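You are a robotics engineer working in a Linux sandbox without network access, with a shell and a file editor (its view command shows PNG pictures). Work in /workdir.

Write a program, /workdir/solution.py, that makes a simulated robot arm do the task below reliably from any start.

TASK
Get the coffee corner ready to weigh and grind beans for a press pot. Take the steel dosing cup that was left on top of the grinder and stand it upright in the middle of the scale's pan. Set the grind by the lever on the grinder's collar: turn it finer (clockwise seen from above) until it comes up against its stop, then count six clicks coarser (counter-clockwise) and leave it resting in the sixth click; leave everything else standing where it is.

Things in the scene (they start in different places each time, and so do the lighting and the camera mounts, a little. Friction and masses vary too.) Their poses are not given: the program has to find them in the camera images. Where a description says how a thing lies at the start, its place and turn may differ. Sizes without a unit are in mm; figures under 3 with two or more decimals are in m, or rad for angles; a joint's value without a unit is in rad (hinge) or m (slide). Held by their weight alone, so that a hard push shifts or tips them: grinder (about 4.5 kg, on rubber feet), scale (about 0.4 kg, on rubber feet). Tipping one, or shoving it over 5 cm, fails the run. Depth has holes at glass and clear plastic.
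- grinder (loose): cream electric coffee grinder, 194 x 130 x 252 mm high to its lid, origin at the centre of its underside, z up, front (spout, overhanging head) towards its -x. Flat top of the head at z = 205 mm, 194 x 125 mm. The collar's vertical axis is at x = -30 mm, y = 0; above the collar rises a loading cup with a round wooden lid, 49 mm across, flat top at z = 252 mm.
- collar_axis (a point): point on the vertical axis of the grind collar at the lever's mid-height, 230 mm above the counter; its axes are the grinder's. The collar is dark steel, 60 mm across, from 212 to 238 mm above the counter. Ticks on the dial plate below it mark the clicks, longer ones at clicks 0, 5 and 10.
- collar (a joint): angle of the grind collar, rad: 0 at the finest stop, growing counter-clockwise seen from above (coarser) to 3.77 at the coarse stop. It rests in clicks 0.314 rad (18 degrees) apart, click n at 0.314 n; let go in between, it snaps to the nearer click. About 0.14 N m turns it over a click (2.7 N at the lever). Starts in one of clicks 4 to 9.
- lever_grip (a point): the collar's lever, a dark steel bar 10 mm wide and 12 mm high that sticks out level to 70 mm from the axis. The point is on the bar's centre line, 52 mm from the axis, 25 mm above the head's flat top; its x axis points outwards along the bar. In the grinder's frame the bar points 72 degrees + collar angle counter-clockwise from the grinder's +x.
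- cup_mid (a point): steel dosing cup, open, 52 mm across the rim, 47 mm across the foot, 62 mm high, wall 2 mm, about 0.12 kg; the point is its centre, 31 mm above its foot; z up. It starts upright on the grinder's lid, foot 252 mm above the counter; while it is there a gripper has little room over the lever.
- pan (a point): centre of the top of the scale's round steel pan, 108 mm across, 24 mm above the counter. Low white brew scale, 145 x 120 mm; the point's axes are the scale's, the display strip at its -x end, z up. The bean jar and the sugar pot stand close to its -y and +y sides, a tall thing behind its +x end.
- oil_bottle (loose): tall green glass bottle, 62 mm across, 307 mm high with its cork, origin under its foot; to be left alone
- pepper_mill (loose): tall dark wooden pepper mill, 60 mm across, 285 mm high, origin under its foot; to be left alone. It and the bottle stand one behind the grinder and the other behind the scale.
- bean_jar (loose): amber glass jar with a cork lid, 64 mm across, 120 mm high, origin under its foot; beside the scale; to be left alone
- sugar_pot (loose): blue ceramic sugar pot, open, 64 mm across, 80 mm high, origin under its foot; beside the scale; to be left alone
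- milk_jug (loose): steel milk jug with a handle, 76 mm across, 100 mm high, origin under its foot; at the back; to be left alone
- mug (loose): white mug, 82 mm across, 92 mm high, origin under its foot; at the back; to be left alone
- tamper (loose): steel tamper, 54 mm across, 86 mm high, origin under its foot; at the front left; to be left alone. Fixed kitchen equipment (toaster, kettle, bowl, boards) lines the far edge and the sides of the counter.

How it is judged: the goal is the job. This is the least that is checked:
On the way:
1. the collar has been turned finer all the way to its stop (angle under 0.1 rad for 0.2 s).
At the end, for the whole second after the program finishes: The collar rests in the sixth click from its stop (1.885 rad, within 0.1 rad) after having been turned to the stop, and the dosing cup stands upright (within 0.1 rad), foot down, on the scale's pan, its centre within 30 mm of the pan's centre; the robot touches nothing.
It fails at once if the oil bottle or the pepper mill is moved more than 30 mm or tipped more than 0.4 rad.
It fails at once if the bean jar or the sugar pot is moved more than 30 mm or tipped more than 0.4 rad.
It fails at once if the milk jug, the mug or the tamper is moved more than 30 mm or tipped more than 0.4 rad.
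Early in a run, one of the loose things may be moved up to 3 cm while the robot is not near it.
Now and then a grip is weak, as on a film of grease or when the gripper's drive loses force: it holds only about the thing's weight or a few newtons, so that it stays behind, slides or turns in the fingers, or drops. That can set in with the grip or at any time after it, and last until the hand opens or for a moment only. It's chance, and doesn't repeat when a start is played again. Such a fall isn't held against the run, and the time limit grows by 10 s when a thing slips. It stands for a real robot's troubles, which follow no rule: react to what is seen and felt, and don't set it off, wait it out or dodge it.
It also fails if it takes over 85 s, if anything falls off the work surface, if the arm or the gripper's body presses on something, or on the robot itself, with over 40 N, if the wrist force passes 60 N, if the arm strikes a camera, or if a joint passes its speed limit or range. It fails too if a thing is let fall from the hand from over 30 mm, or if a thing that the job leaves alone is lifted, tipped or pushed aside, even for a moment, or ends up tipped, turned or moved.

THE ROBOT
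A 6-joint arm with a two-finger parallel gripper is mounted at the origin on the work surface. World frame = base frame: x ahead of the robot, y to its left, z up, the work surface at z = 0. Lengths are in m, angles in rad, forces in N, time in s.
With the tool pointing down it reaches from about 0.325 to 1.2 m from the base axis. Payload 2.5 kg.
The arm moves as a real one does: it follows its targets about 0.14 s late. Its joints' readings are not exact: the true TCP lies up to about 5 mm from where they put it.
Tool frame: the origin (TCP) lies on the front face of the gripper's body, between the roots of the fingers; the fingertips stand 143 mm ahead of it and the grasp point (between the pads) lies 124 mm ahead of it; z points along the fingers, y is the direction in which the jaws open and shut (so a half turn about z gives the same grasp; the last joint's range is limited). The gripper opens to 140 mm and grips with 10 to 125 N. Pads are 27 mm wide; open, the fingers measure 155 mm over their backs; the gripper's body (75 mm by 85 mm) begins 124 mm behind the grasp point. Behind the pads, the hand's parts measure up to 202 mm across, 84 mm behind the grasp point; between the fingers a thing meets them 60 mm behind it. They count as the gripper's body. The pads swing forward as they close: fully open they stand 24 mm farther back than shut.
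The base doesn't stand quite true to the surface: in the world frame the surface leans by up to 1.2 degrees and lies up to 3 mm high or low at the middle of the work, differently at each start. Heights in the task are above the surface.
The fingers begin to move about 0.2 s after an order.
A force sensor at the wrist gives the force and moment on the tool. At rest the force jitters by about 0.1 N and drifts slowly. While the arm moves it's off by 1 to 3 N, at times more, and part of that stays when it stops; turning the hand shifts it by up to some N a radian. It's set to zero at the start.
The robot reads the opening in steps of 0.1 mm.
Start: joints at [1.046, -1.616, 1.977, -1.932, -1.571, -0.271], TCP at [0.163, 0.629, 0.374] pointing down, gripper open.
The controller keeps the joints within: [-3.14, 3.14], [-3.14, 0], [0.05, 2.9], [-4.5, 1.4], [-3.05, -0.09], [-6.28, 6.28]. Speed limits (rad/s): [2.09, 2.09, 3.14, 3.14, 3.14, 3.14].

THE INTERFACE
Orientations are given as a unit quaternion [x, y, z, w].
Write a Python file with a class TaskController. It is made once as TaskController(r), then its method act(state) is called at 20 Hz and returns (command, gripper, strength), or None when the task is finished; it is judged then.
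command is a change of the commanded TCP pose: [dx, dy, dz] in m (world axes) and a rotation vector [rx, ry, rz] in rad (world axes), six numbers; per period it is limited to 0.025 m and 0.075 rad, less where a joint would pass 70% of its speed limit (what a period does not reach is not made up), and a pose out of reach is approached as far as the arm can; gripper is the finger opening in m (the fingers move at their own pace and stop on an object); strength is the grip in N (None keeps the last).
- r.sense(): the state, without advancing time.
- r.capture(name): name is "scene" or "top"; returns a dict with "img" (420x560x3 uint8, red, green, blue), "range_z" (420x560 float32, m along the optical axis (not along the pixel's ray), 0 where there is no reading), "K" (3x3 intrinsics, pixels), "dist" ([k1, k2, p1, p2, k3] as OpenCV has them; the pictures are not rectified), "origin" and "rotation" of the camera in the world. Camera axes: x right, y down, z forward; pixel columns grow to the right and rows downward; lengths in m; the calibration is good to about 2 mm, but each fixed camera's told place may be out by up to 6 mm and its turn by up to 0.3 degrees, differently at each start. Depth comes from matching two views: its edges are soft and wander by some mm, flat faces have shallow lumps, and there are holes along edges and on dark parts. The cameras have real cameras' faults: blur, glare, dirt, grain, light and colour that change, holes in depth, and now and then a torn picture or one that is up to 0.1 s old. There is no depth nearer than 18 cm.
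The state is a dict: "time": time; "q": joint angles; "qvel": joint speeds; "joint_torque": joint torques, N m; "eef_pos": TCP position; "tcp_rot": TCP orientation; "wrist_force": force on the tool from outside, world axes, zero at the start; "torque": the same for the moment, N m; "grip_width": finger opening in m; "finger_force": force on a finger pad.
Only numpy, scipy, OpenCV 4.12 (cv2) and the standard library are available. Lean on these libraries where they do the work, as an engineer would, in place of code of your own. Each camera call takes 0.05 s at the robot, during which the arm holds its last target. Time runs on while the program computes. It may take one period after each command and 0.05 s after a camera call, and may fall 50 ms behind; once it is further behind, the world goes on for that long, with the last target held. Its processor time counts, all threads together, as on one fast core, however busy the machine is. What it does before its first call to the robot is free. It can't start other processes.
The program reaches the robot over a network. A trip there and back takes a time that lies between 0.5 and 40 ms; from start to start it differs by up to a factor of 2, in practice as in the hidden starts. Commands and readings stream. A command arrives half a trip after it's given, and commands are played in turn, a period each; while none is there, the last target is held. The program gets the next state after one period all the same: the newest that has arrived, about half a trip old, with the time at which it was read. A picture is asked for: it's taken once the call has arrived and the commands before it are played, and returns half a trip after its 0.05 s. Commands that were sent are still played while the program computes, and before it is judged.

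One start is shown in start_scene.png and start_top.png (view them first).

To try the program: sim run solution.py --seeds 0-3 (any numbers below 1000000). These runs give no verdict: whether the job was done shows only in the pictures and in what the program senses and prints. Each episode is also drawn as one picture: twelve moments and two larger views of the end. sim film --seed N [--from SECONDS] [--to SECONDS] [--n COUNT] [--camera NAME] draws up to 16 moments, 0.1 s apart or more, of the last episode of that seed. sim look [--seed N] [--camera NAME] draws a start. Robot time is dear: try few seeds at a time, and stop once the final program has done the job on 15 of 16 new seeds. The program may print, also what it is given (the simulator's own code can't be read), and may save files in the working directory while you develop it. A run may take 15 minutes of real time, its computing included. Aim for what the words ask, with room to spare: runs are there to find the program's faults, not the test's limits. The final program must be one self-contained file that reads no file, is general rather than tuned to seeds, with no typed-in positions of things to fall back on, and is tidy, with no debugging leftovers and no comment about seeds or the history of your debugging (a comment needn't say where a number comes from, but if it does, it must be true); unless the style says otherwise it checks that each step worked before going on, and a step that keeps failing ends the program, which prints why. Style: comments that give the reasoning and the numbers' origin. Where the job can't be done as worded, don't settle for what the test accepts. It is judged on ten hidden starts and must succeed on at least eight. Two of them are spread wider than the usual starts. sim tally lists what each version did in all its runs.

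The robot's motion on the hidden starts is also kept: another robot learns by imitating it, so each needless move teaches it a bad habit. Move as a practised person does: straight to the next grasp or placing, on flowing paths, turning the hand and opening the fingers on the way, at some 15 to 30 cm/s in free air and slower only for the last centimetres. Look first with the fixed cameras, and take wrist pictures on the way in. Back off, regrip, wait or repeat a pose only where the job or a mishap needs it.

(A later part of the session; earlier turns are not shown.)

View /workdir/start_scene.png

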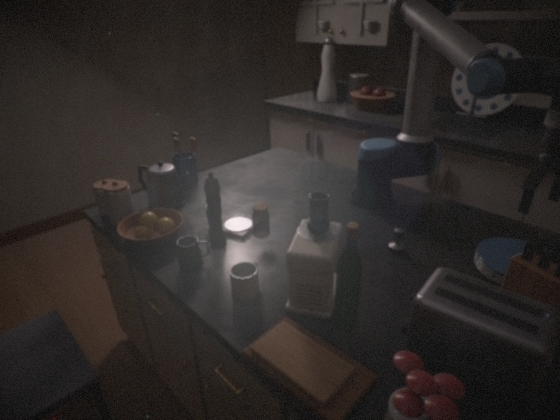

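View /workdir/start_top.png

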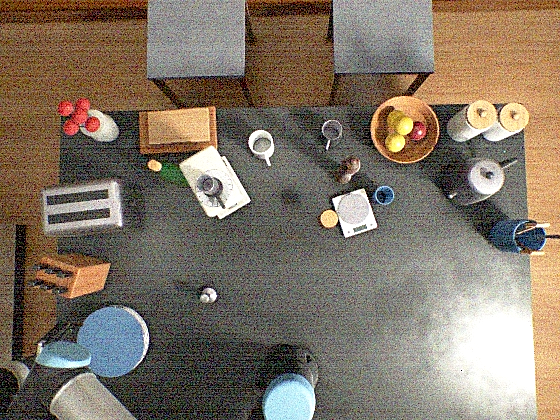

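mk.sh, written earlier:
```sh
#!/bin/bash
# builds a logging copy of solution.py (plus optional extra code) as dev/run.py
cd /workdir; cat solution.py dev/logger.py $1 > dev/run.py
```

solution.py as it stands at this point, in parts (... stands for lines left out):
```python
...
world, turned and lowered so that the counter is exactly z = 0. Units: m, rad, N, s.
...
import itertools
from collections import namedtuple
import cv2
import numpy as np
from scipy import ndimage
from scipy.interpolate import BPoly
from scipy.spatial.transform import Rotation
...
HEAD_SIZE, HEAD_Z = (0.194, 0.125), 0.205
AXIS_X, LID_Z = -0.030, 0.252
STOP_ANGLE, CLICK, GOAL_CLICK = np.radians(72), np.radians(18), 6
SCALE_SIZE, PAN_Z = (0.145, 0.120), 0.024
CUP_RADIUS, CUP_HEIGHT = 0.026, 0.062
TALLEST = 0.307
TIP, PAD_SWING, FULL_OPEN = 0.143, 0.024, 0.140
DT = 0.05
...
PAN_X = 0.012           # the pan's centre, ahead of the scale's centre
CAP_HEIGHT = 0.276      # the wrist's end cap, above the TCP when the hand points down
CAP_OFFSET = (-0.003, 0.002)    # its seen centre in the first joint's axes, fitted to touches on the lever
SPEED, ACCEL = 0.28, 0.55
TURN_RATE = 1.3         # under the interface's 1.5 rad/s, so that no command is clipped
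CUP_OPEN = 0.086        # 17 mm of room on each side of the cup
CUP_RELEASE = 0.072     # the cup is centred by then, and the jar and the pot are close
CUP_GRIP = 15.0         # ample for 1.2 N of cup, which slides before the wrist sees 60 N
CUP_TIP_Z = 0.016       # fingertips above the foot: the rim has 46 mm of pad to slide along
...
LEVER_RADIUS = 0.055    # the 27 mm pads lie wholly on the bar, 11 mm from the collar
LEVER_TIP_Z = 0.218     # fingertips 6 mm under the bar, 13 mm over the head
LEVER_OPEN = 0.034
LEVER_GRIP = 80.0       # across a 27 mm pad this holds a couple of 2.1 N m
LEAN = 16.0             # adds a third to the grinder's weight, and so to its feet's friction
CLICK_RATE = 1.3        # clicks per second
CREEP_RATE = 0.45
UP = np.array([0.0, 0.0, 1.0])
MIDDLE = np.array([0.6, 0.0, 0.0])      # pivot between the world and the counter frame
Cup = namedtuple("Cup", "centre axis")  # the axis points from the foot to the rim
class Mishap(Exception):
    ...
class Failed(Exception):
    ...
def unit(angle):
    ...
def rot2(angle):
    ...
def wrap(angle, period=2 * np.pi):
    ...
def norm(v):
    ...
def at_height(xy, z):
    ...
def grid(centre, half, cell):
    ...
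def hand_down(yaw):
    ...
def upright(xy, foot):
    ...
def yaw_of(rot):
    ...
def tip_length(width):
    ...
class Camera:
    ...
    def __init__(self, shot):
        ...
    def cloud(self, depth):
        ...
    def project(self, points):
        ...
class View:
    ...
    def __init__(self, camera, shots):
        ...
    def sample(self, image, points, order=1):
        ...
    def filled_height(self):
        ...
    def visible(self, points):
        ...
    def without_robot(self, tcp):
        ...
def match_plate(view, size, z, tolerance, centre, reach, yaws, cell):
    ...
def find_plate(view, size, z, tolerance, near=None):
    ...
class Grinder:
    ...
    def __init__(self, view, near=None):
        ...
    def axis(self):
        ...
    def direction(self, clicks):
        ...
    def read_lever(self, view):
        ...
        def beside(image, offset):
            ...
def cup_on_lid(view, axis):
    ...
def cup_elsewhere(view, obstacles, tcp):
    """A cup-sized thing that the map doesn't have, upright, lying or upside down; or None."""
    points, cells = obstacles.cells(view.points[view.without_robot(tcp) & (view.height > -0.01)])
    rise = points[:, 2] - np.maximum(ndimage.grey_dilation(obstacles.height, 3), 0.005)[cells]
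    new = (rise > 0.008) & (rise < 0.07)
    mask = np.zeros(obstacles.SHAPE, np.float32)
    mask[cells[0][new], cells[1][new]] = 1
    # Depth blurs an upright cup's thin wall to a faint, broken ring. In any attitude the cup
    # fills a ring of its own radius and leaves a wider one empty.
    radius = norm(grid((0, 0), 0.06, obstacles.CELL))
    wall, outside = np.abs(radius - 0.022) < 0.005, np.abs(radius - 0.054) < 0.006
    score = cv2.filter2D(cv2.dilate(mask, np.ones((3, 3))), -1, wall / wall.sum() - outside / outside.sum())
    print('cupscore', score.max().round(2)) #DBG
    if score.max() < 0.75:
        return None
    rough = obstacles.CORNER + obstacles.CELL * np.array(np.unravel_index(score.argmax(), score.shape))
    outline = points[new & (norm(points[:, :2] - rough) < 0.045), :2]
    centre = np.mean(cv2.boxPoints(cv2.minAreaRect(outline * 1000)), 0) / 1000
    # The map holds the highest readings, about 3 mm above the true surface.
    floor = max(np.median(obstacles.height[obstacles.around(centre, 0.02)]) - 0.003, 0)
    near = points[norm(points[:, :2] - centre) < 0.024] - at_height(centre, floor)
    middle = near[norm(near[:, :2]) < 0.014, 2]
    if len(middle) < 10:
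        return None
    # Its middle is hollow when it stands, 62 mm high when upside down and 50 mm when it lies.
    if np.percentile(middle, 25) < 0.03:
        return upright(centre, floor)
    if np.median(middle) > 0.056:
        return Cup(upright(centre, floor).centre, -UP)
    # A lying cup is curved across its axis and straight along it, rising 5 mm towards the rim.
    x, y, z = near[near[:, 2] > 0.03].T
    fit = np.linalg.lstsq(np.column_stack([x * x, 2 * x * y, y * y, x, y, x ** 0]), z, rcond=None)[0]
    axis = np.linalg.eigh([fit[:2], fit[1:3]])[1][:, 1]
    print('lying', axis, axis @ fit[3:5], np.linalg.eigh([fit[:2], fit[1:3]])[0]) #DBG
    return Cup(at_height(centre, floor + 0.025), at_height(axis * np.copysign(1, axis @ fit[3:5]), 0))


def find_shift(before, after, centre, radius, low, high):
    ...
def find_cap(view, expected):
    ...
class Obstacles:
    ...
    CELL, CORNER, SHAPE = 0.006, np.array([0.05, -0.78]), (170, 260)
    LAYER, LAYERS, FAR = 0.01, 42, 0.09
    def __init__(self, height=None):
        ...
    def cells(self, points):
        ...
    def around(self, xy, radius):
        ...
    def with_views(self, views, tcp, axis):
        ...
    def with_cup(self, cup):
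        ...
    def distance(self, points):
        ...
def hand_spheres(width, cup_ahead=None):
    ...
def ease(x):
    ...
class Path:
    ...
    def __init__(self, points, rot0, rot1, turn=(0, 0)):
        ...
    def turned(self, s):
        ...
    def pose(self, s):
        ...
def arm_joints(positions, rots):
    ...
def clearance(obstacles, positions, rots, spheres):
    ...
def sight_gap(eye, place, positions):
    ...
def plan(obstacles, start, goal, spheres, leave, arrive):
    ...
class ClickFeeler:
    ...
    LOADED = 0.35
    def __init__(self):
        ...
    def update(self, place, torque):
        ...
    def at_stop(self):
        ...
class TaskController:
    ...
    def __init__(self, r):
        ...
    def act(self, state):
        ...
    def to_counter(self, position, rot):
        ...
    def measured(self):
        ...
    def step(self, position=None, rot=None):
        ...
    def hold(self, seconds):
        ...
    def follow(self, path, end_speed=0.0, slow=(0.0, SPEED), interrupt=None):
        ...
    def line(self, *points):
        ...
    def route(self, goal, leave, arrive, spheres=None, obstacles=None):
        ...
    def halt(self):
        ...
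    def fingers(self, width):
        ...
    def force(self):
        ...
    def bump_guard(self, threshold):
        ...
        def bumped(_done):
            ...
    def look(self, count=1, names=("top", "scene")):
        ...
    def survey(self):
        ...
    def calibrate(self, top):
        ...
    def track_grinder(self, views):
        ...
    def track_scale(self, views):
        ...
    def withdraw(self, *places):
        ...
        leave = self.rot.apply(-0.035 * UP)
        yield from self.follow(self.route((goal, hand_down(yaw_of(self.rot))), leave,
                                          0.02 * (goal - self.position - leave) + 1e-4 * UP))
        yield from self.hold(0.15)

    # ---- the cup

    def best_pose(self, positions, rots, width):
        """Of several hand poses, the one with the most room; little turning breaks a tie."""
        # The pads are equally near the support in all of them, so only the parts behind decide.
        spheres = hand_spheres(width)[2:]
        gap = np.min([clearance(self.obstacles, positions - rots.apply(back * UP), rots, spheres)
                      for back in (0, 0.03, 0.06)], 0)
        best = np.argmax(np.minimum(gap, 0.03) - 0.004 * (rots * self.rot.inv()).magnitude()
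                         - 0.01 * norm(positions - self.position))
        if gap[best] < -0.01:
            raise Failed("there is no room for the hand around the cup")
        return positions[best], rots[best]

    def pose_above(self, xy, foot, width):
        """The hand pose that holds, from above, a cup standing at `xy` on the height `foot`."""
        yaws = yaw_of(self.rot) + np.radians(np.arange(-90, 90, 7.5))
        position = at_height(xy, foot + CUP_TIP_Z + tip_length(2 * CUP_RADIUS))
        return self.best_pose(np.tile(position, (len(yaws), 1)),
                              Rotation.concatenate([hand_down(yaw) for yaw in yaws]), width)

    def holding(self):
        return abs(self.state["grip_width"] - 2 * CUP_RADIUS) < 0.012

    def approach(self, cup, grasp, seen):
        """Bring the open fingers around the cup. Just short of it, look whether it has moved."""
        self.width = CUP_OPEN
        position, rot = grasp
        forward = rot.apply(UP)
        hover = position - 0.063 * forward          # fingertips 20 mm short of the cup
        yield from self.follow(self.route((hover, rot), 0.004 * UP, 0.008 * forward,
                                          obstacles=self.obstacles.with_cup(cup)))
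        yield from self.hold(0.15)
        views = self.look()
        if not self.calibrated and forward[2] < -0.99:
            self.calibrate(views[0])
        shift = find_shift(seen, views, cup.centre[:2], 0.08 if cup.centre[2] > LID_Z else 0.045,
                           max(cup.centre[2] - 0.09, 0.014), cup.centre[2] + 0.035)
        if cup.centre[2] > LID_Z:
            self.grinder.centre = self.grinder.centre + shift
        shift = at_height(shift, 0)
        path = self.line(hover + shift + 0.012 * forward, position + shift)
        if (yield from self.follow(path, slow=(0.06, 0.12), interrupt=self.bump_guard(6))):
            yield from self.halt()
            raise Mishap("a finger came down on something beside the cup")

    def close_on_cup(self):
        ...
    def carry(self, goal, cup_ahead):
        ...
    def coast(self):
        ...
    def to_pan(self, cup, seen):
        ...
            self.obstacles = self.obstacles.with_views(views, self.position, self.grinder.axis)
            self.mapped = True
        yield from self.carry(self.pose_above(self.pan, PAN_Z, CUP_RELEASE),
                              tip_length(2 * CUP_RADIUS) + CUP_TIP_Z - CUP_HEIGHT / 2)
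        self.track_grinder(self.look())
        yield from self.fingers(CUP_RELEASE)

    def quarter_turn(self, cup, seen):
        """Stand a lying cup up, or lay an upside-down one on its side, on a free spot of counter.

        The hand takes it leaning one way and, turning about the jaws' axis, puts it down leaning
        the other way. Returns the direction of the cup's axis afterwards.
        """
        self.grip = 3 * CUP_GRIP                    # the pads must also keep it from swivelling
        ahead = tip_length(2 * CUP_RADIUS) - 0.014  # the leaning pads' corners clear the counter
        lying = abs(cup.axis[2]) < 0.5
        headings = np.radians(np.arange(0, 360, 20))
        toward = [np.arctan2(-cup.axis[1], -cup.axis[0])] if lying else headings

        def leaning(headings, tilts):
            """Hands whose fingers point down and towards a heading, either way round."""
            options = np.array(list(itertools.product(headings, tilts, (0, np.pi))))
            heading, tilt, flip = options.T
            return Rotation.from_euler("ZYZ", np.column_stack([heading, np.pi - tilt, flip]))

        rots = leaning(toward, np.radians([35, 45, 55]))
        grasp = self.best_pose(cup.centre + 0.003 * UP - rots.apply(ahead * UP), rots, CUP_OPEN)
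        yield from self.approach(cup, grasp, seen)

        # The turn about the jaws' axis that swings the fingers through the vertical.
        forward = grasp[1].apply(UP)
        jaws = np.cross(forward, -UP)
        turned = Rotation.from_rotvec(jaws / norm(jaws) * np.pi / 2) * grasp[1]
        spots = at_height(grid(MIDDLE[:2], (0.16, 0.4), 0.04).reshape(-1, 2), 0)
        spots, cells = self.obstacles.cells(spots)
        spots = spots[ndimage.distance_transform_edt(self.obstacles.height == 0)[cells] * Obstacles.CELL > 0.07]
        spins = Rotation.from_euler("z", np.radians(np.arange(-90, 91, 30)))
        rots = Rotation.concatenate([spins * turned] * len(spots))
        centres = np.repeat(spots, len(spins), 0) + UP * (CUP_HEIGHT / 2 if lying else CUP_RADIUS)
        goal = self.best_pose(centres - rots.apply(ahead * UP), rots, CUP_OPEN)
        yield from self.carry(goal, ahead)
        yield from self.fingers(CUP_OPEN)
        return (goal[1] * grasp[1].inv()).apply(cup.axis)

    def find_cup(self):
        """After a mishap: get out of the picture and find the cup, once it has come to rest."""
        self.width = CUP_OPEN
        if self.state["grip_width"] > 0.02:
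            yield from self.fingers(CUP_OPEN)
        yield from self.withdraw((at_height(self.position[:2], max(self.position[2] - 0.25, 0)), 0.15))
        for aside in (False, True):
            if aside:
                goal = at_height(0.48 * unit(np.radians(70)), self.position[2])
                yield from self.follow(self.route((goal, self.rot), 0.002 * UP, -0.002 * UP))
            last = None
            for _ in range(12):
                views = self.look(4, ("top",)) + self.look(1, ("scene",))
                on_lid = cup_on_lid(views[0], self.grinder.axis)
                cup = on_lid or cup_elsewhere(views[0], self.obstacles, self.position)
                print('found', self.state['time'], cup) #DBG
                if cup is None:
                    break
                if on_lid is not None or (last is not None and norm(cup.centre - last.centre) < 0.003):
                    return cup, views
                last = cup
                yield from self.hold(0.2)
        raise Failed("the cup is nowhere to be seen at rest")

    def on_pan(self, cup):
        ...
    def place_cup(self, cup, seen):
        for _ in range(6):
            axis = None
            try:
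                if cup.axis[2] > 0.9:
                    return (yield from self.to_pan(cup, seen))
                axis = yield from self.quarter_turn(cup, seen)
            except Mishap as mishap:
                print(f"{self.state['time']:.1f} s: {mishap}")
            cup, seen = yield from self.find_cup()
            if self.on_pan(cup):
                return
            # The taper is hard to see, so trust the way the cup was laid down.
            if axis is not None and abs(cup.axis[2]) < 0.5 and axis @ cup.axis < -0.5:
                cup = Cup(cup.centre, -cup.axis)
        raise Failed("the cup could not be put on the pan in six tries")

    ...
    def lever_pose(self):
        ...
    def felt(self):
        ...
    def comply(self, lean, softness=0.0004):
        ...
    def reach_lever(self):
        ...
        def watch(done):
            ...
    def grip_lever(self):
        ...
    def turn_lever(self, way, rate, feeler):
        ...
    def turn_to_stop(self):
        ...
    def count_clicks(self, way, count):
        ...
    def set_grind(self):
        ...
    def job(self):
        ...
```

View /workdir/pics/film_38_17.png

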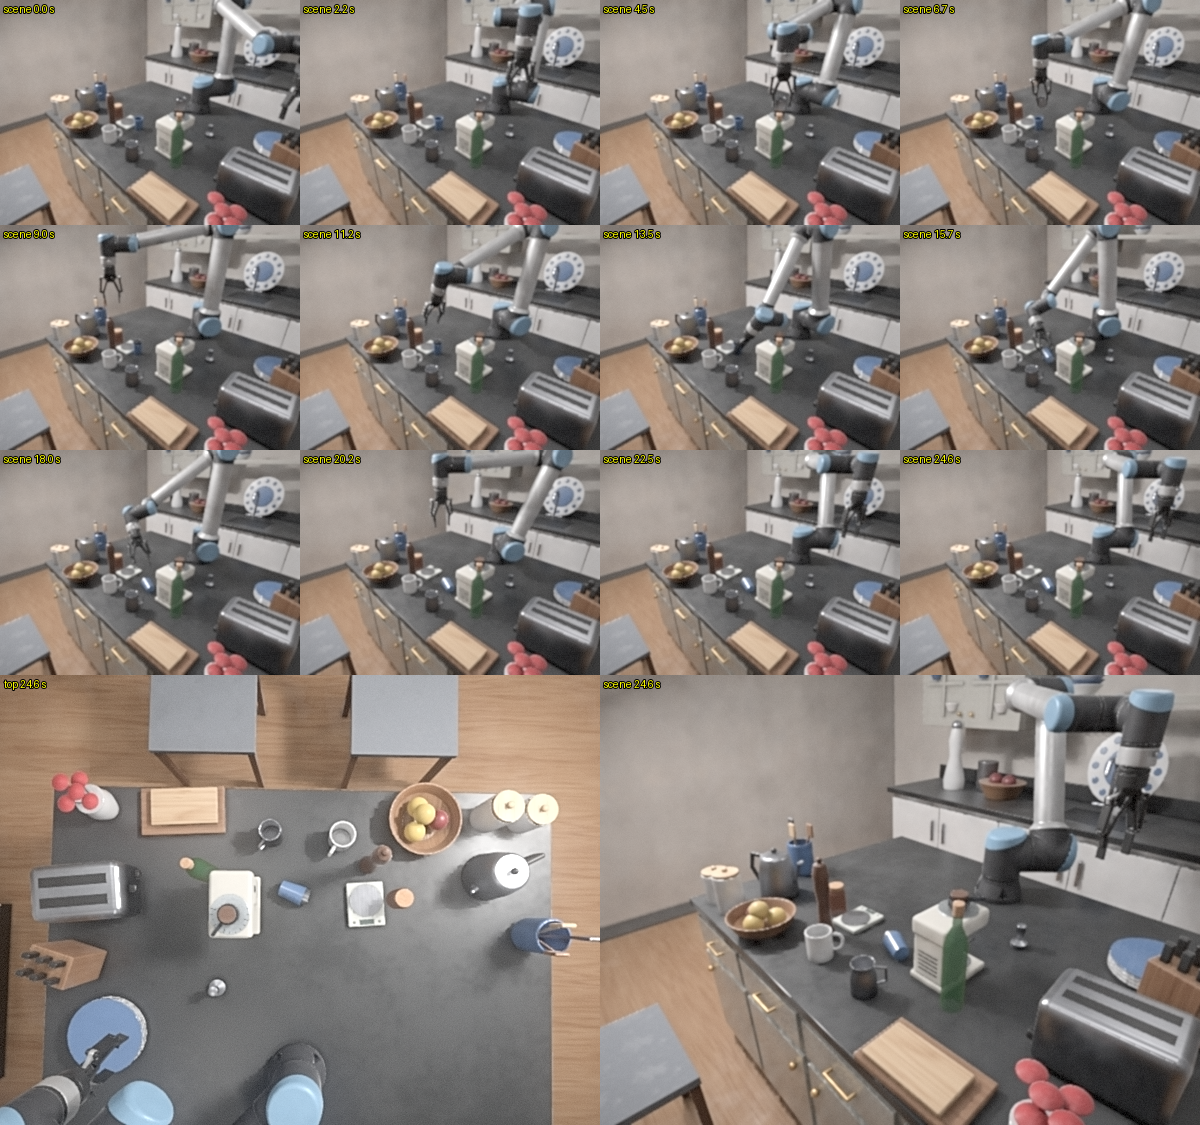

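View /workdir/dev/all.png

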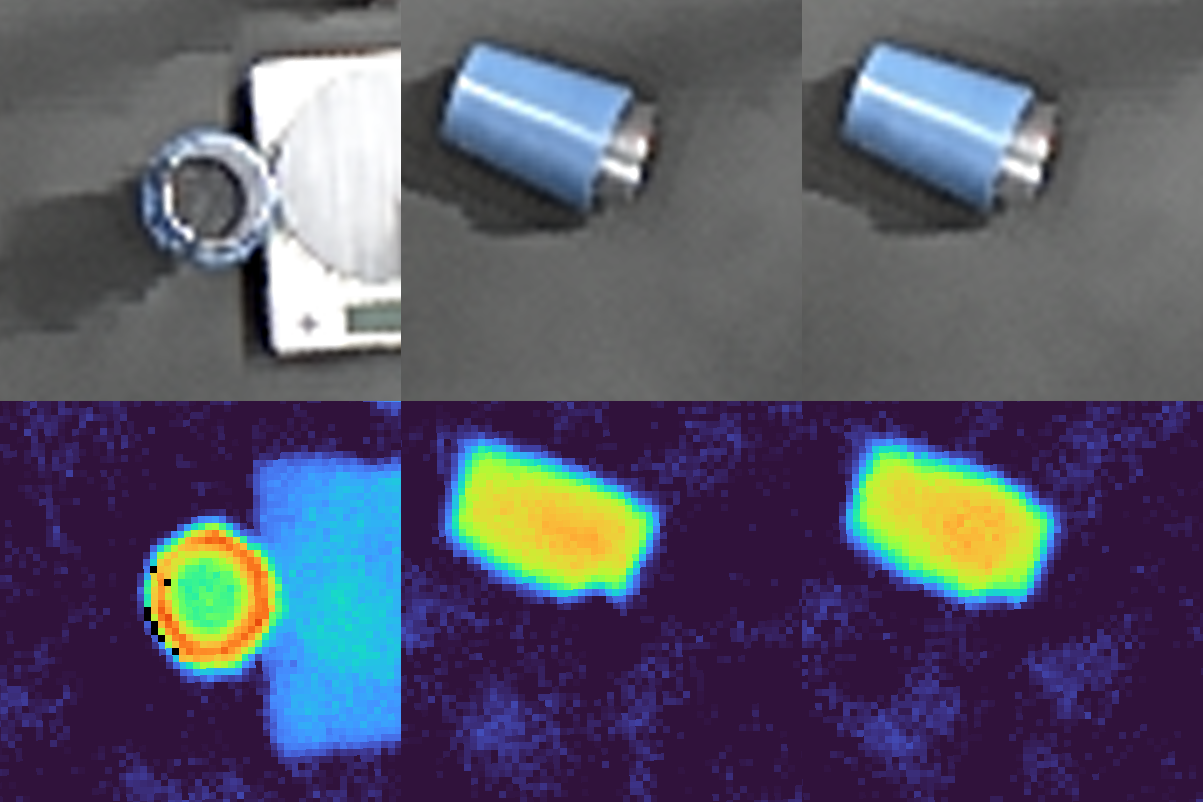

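```bash
cd /workdir; python3 - <<'E'
exec(open('dev/ed.py').read())
between("    axis = np.linalg.eigh(","    return Cup(at_height(centre, floor + 0.025)",'''    curvature, directions = np.linalg.eigh([fit[:2], fit[1:3]])
    axis = directions[:, 1]
    print('lying', axis, axis @ fit[3:5], curvature) #DBG
    # A 25 mm radius gives -20 per m. Anything else is no free cup: it may be inside the pot.
    if curvature[0] > -12:
        return None
''')
between("    def best_pose(","    def pose_above",'''    def best_pose(self, positions, rots, width):
        """Of several hand poses, the one with the most room, or None; little moving breaks a tie."""
        def room(spheres):
            return np.min([clearance(self.obstacles, positions - rots.apply(back * UP), rots, spheres)
                           for back in (0, 0.03, 0.06)], 0)
        spheres = hand_spheres(width)
        possible = room(spheres) > -0.005
        if not possible.any():
            return None
        # The fingertips are equally near the support in all poses, so they are left out of the ranking.
        merit = (np.minimum(room(spheres[2:]), 0.03) - 0.004 * (rots * self.rot.inv()).magnitude()
                 - 0.01 * norm(positions - self.position))
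        best = np.argmax(np.where(possible, merit, -np.inf))
        print('room', room(spheres[2:])[best].round(3), room(spheres)[best].round(3)) #DBG
        return positions[best], rots[best]

''')
between("        return self.best_pose(np.tile","    def approach",'''        pose = self.best_pose(np.tile(position, (len(yaws), 1)),
                              Rotation.concatenate([hand_down(yaw) for yaw in yaws]), width)
        if pose is None:
            raise Failed("there is no room for the hand above the cup's place")
        return pose

    def holding(self):
        return 0.043 < self.state["grip_width"] < 0.055

''')
between("    def quarter_turn","    def find_cup",'''    def right_cup(self, cup, seen):
        """Bring a fallen cup one step nearer to upright, on a free spot. Returns its new axis.

        The hand takes it leaning one way and puts it down leaning the other, a quarter turn
        about the jaws' axis: that stands a lying cup up, and lays an upside-down one on its side.
        A lying cup with no room for a leaning hand is first taken from above into the open.
        """
        self.grip = 3 * CUP_GRIP                    # the pads must also keep it from swivelling
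        ahead = tip_length(2 * CUP_RADIUS) - 0.014  # the leaning pads' corners clear the counter
        lying = abs(cup.axis[2]) < 0.5
        headings = [np.arctan2(-cup.axis[1], -cup.axis[0])] if lying else np.radians(np.arange(0, 360, 20))

        def leaning(*degrees):
            """Hands that lean by these angles, fingers towards the headings, either way round."""
            return Rotation.from_euler("ZYZ", list(itertools.product(headings, np.pi - np.radians(degrees), (0, np.pi))))

        def best_grasp(rots):
            return self.best_pose(cup.centre + 0.003 * UP - rots.apply(ahead * UP), rots, CUP_OPEN)

        spots, cells = self.obstacles.cells(at_height(grid(MIDDLE[:2], (0.16, 0.4), 0.04).reshape(-1, 2), 0))
        spots = spots[ndimage.distance_transform_edt(self.obstacles.height == 0)[cells] * Obstacles.CELL > 0.07]
        spins = Rotation.from_euler("z", np.tile(np.radians(np.arange(-120, 121, 30)), len(spots)))
        spots = np.repeat(spots, len(spins) // len(spots), 0)
        if grasp := best_grasp(leaning(35, 45, 55)):
            jaws = np.cross(grasp[1].apply(UP), -UP)
            rots = spins * Rotation.from_rotvec(jaws / norm(jaws) * np.pi / 2) * grasp[1]
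            spots = spots + UP * (CUP_HEIGHT / 2 if lying else CUP_RADIUS)
        elif lying and (grasp := best_grasp(leaning(0))):
            spots, later = spots + UP * CUP_RADIUS, spins * leaning(45)[0]
            roomy = clearance(self.obstacles, spots - later.apply(ahead * UP), later, hand_spheres(CUP_OPEN)[4:]) > 0.03
            spots, rots = spots[roomy], spins[roomy] * grasp[1]
        goal = grasp and self.best_pose(spots + 0.003 * UP - rots.apply(ahead * UP), rots, CUP_OPEN)
        if not goal:
            raise Failed("there is no room for the hand around the fallen cup")
        yield from self.approach(cup, grasp, seen)
        yield from self.carry(goal, ahead)
        yield from self.fingers(CUP_OPEN)
        return (goal[1] * grasp[1].inv()).apply(cup.axis)

''')
rep("self.quarter_turn(","self.right_cup(")
rep('raise Failed("the cup is nowhere to be seen at rest")','raise Failed("the cup is not to be seen at rest in the open")')
save()
E
(echo "DELAYS=[2.2]"; cat dev/inj.py) > dev/inj1.py; dev/mk.sh dev/inj1.py; sim run dev/run.py --seeds 15,18,19 | tee dev/out.txt | cut -c1-170
(echo "DELAYS=[0.15]"; cat dev/inj.py; cat <<'E'
_L2=TaskController
class TaskController(_L2):
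    _t1=None; _over=False
    def act(s, st):
        c=super().act(st)
        if c is None: return c
        if s._t1 is None and st['finger_force']>70: s._t1=st['time']+[1.6,6.5][int(abs(s.r.shots[0][2]['origin'].sum())*1e6)%2]; print('weak at',s._t1)
        if s._t1 is not None and st['time']>s._t1 and not s._over:
            if c[1]>0.02: s._over=True
            else: c=(c[0],c[1],10)
        return c
E
) > dev/inj2.py; dev/mk.sh dev/inj2.py; sim run dev/run.py --seeds 2,3,4 | tee dev/out.txt | cut -c1-170
```

```text
seed 15: stopped at 70.25 s: the program stopped with an error, or used up its computing time (70.25 s, 1.03 s of it while the program computed)
  peaks (forces smoothed over 0.04 s; joint_speed as a share of its limit): {'wrist_N': 27.1, 'joint_speed': 0.51}
  printed:
    Traceback (most recent call last):
      File "/workdir/dev/run.py", line 1073, in act
        c=super().act(st)
      File "/workdir/dev/run.py", line 1066, in act
        _pk.dump((s._log,s.r.shots),open('/workdir/data/r%s.pkl'%n,'wb'))
        ~~~~~~~~^^^^^^^^^^^^^^^^^^^^^^^^^^^^^^^^^^^^^^^^^^^^^^^^^^^^^^^^^
    OSError: [Errno 27] File too large
    survey [0.527 0.317] -0.3141592653589793 8.899999999999999 [0.0048 0.0065] [ 0.518 -0.147] -0.08726646259971647
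    room 0.038 0.027
    room 0.035 0.014
    calib [-0.7 -2.5  1.6] [0.     0.     0.0008] 0.2715479307583529
    room 0.031 0.014
    inject 6.7
    grip 4.75 0.0519 15.011926267272608
    carry interrupted 7.0 0.055400000000000005
    7.3 s: the cup slipped out of the fingers
    cupscore 0.97
    lying [-0.1255 -0.9921] -0.061243374 [-25.0964  -3.4084]
    found 9.2167 Cup(centre=array([ 0.5234, -0.1643,  0.0499], dtype=float32), axis=array([0.1255, 0.9921, 0.    ]))
    cupscore 0.97
    lying [-0.0753 -0.9972] -0.09202472 [-22.7615  -4.3566]
    found 9.7333 Cup(centre=array([ 0.5251, -0.1647,  0.0499], dtype=float32), axis=array([0.0753, 0.9972, 0.    ]))
    room 0.005 0.005
    room 0.031 0.024
    grip 13.3917 0.0487 45.110978944235356
    touch True 17.0917 [ 0.     -0.     -0.0025]
    cupscore 1.0
    found 20.3583 Cup(centre=array([ 0.6455, -0.2783,  0.031 ]), axis=array([-0., -0., -1.]))
    cupscore 1.0
    found 20.875 Cup(centre=array([ 0.6481, -0.2751,  0.031 ]), axis=array([-0., -0., -1.]))
    cupscore 1.0
    found 21.3917 Cup(centre=array([ 0.65  , -0.2753,  0.031 ]), axis=array([-0., -0., -1.]))
    room 0.04 0.025
    room 0.032 0.019
    grip 24.8583 0.049 44.84572775917513
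    touch False 28.8083 [-0.      0.     -0.0071]
    cupscore 0.97
    lying [-0.9996  0.0293] 0.2268320490647696 [-37.234   -3.1926]
    found 32.1333 Cup(centre=array([ 0.4791, -0.3971,  0.025 ]), axis=array([-0.9996,  0.0293,  0.    ]))
    cupscore 0.98
    lying [-0.9994 -0.0346] 0.189648263525503 [-31.6556  -0.382 ]
    found 32.6583 Cup(centre=array([ 0.4809, -0.3981,  0.025 ]), axis=array([-0.9994, -0.0346,  0.    ]))
    room 0.038 0.019
    room 0.033 0.024
    grip 36.4167 0.0488 44.27049713063752
    touch False 40.4167 [-0.      0.     -0.0071]
    cupscore 1.0
    found 43.7333 Cup(centre=array([ 0.5178, -0.4025,  0.031 ]), axis=array([0., 0., 1.]))
    cupscore 1.0
    found 44.25 Cup(centre=array([ 0.5169, -0.4034,  0.031 ]), axis=array([0., 0., 1.]))
    room 0.04 0.022
    shift [-0.004 -0.012  0.   ] 51 11
    room 0.032 0.014
    grip 47.7417 0.0519 14.936130135835128
    touch True 50.5917 [ 0.0001 -0.     -0.0001]
    regr 0.7238358303706672 [0. 0.] 0.0
    gripped 55.6333 0.0051 79.496110017908 give t 2.3 [ 0.5878 -0.809 ]
    stop 63.0333 0.04853855543204995 9 [-8.51 -7.46 -6.49 -5.51 -4.54 -3.5  -2.52 -1.55 -0.51] [1.28 1.25 1.23 1.31 1.3  1.28 1.27 1.37 1.44] (np.float64(0.044), np.float
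    done 67.8333 5.999879548812064 [0.61 1.52 2.56 3.53 4.51 5.55] [1.4  1.38 1.34 1.42 1.3  1.28] [-0.0001 -0.0041 -0.002 ] (np.float64(5.903018549567157), array([-0.306
    regr 0.7343864823464615 [0. 0.] 0.0
    cupscore 1.0
    end 5.649999999999999 Cup(centre=array([ 0.5229, -0.1426,  0.0575], dtype=float32), axis=array([0., 0., 1.])) [ 0.518 -0.147]
    Done: the lever reads 5.6 clicks and the cup stands 7 mm from the pan's centre.
    LOG 9115
seed 18: ran (29.27 s, 0.42 s of it while the program computed)
  peaks (forces smoothed over 0.04 s; joint_speed as a share of its limit): {'wrist_N': 30.85, 'joint_speed': 0.33}
  printed:
    survey [0.484 0.196] -0.18325957145940458 6.799999999999998 [-0.0023  0.002 ] [ 0.47  -0.138] 0.0
    room 0.035 0.027
    room 0.03 0.013
    calib [ 1.6 -1.5 -6.6] [-0.     -0.     -0.0035] 0.056727564499410854
    shift [0.004 0.004 0.   ] 235 19
    room 0.03 0.013
    inject 6.6583000000000006
    grip 4.6083 0.051300000000000005 14.552176408420822
    carry interrupted 7.0083 0.056
    7.2 s: the cup slipped out of the fingers
    cupscore 1.0
    found 9.7333 Cup(centre=array([ 0.4653, -0.1454,  0.057 ], dtype=float32), axis=array([0., 0., 1.]))
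    cupscore 1.0
    found 10.25 Cup(centre=array([ 0.4667, -0.1449,  0.057 ], dtype=float32), axis=array([0., 0., 1.]))
    gripped 14.75 0.005200000000000001 80.61421506844908 give t 3.6 [ 0.1305 -0.9914]
    stop 20.6 0.06362884351443607 7 [-6.51 -5.53 -4.55 -3.58 -2.54 -1.56 -0.52] [1.31 1.19 1.17 1.19 1.26 1.27 1.34] (np.float64(0.044), np.float64(0.8)) [ 0.0016 -0.0051
    done 25.4 6.014865839659375 [0.62 1.53 2.57 3.55 4.52 5.56] [1.42 1.4  1.36 1.36 1.3  1.22] [-0.0015 -0.0053 -0.0018] (np.float64(5.917982234766077), array([-1.8024, 
    regr 0.7347433966385164 [0. 0.] 0.0
    cupscore 1.0
    end 5.749999999999998 Cup(centre=array([ 0.4671, -0.1453,  0.057 ], dtype=float32), axis=array([0., 0., 1.])) [ 0.47  -0.138]
    Done: the lever reads 5.7 clicks and the cup stands 8 mm from the pan's centre.
    LOG 1082
seed 19: ran (31.09 s, 0.62 s of it while the program computed)
  peaks (forces smoothed over 0.04 s; joint_speed as a share of its limit): {'wrist_N': 27.66, 'joint_speed': 0.26}
  printed:
    survey [0.492 0.258] -0.148352986419518 8.949999999999998 [-0.0004  0.005 ] [ 0.6659 -0.1063] 0.13962634015954636
    room 0.03 0.025
    room 0.033 0.016
    calib [ 1.9  3.2 -7.2] [-0.     -0.     -0.0084] 0.1806107052550531
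    shift [-0.002 -0.002  0.   ] 301 11
    room 0.032 0.013
    inject 6.675
    grip 4.725 0.050300000000000004 7.218823985313065
    carry interrupted 7.025 0.056
    7.3 s: the cup slipped out of the fingers
    cupscore 1.0
    found 9.35 Cup(centre=array([ 0.6793, -0.0963,  0.0556], dtype=float32), axis=array([0., 0., 1.]))
    cupscore 1.0
    found 9.875 Cup(centre=array([ 0.6813, -0.0975,  0.0556], dtype=float32), axis=array([0., 0., 1.]))
    gripped 14.525 0.0056 79.13962814270661 give t 0.4 [ 0.7133 -0.7009]
    stop 21.925 0.04876990181058816 9 [-8.51 -7.53 -6.49 -5.51 -4.54 -3.56 -2.52 -1.55 -0.51] [1.35 1.27 1.23 1.2  1.18 1.14 1.27 1.29 1.33] (np.float64(0.067), np.float6
    done 26.675 5.934606133952526 [0.54 1.52 2.49 3.54 4.51 5.48] [1.3  1.45 1.41 1.42 1.29 1.26] [-0.0007 -0.0046 -0.002 ] (np.float64(5.838540932504116), array([ 0.1416
    regr 0.7331056607883745 [ 0.    -0.001] 0.0
    cupscore 1.0
    end 5.799999999999999 Cup(centre=array([ 0.6817, -0.096 ,  0.0556], dtype=float32), axis=array([0., 0., 1.])) [ 0.6659 -0.1063]
    Done: the lever reads 5.8 clicks and the cup stands 19 mm from the pan's centre.
    LOG 6083
seed 15 drawn, picture: /workdir/pics/film_41_15.png
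seed 18 drawn, picture: /workdir/pics/film_41_18.png
seed 19 drawn, picture: /workdir/pics/film_41_19.png
3 run
seed 2: ran (33.2 s, 0.7 s of it while the program computed)
  peaks (forces smoothed over 0.04 s; joint_speed as a share of its limit): {'wrist_N': 26.75, 'joint_speed': 0.45}
  printed:
    survey [ 0.572 -0.283] -0.22689280275926285 3.8999999999999986 [ 0.005  -0.0043] [0.5658 0.2621] 0.17453292519943295
    room 0.04 0.027
    room 0.029 0.015
    calib [2.4 4.8 3.9] [0.     0.     0.0078] -0.7797158646650233
    room 0.029 0.013
    inject 6.4417
    grip 6.4917 0.05 16.468919416720595
    carry interrupted 6.6917 0.055400000000000005
    6.8 s: the cup slipped out of the fingers
    found 9.1417 Cup(centre=array([ 0.5512, -0.2823,  0.283 ]), axis=array([0., 0., 1.]))
    room 0.04 0.025
    room 0.029 0.013
    room 0.029 0.013
    grip 11.9583 0.05 16.68361088011867
    touch True 15.9583 [0.0001 0.     0.0002]
    regr 0.6930398439748893 [0. 0.] 0.0
    gripped 21.0333 0.0051 79.13563036574487 give t 1.8 [-0.7547 -0.6561]
    weak at 22.633300000000002
    stop 25.0833 0.03688586128372526 4 [-3.62 -2.78 -1.8  -0.83] [1.09 0.82 0.77 0.71] (np.float64(0.067), np.float64(1.18)) [-0.0017 -0.0017 -0.002 ]
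    done 29.6833 5.739533769188554 [0.32 1.26 2.23 3.27 4.25 5.29] [0.75 0.78 0.71 0.81 0.77 0.81] [-0.0034 -0.0014 -0.0019] (np.float64(5.64219776873111), array([-0.0747
    regr 0.7030985095394534 [0. 0.] 0.0
    cupscore 1.0
    end 5.999999999999998 Cup(centre=array([0.5747, 0.2665, 0.0558], dtype=float32), axis=array([0., 0., 1.])) [0.5658 0.2621]
    Done: the lever reads 6.0 clicks and the cup stands 10 mm from the pan's centre.
    LOG 0248
seed 3: ran (31.73 s, 0.61 s of it while the program computed)
  peaks (forces smoothed over 0.04 s; joint_speed as a share of its limit): {'wrist_N': 29.4, 'joint_speed': 0.51}
  printed:
    survey [0.484 0.193] 0.32288591161895097 3.8499999999999988 [0.0019 0.0006] [ 0.5257 -0.2333] 0.22689280275926282
    room 0.04 0.028
    room 0.03 0.014
    calib [ 0.7 -4.2  0.8] [0.     0.     0.0016] 0.01939450524190329
    room 0.03 0.014
    inject 4.6667000000000005
    grip 4.6667 0.051800000000000006 15.016825152717459
    carry interrupted 4.9667 0.0557
    5.2 s: the cup slipped out of the fingers
    found 7.475 Cup(centre=array([0.4568, 0.1848, 0.283 ]), axis=array([0., 0., 1.]))
    room 0.04 0.028
    room 0.03 0.014
    shift [0.004 0.004 0.   ] 283 13
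    room 0.03 0.014
    grip 10.4917 0.0517 14.92254665631592
    touch True 14.2917 [-0.      0.     -0.0007]
    regr 0.7069561306418837 [0. 0.] 0.0
    gripped 19.3667 0.0051 81.05093026206305 give t -0.4 [-0.3007 -0.9537]
    weak at 25.8667
    stop 23.3667 0.0593415612814416 4 [-3.62 -2.78 -1.8  -0.83] [1.16 0.81 0.66 0.71] (np.float64(0.044), np.float64(0.77)) [ 0.0007  0.0001 -0.0016]
    done 27.9167 5.696332751564519 [0.34 1.28 2.26 3.23 4.27 5.25] [0.8  0.81 0.76 0.68 0.73 0.66] [-0.0012 -0.0012 -0.0019] (np.float64(5.599269595676524), array([ 1.110
    regr 0.71569972150857 [0. 0.] 0.0
    cupscore 1.0
    end 5.849999999999999 Cup(centre=array([ 0.5297, -0.2425,  0.0544], dtype=float32), axis=array([0., 0., 1.])) [ 0.5257 -0.2333]
    Done: the lever reads 5.8 clicks and the cup stands 10 mm from the pan's centre.
    LOG 3277
seed 4: ran (36.07 s, 0.7 s of it while the program computed)
  peaks (forces smoothed over 0.04 s; joint_speed as a share of its limit): {'wrist_N': 32.32, 'joint_speed': 0.52}
  printed:
    survey [ 0.597 -0.272] -0.07853981633974483 8.049999999999999 [0.0007 0.0017] [0.6258 0.1641] 0.17453292519943295
    room 0.04 0.028
    room 0.021 0.017
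    calib [-5.5  2.6 -6. ] [-0.    -0.    -0.003] -0.7085067244017096
    shift [ 0.    -0.002  0.   ] 315 13
    room 0.021 0.014
    inject 6.300000000000001
    grip 6.35 0.0509 15.132139548394399
    carry interrupted 6.6 0.0551
    6.8 s: the cup slipped out of the fingers
    found 9.0833 Cup(centre=array([ 0.5686, -0.2664,  0.283 ]), axis=array([0., 0., 1.]))
    room 0.034 0.027
    room 0.021 0.014
    room 0.021 0.014
    grip 12.075 0.050100000000000006 16.442666470034055
    touch True 15.825 [-0.0001 -0.      0.0009]
    regr 0.7150202724288356 [-0.001  0.   ] 0.0
    gripped 20.9667 0.005200000000000001 80.76218905571068 give t -0.2 [ 0.5225 -0.8526]
    weak at 22.5667
    stop 27.6167 0.06523571013182675 8 [-7.51 -6.53 -5.49 -4.51 -3.54 -2.56 -1.52 -0.55] [1.32 1.31 1.23 1.22 1.19 1.3  1.26 1.36] (np.float64(0.045), np.float64(0.78)) [
    done 32.4167 6.016508910142623 [0.62 1.54 2.51 3.55 4.53 5.57] [1.41 1.27 1.25 1.29 1.21 1.23] [-0.0013 -0.0001 -0.0021] (np.float64(5.919390981788623), array([-0.595
    regr 0.6987525362243915 [0. 0.] 0.0
    cupscore 1.0
    end 5.949999999999998 Cup(centre=array([0.6295, 0.1699, 0.0555], dtype=float32), axis=array([0., 0., 1.])) [0.6258 0.1641]
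    Done: the lever reads 5.9 clicks and the cup stands 7 mm from the pan's centre.
    LOG 6376
seed 2 drawn, picture: /workdir/pics/film_44_2.png
seed 3 drawn, picture: /workdir/pics/film_44_3.png
seed 4 drawn, picture: /workdir/pics/film_44_4.png
3 run
```

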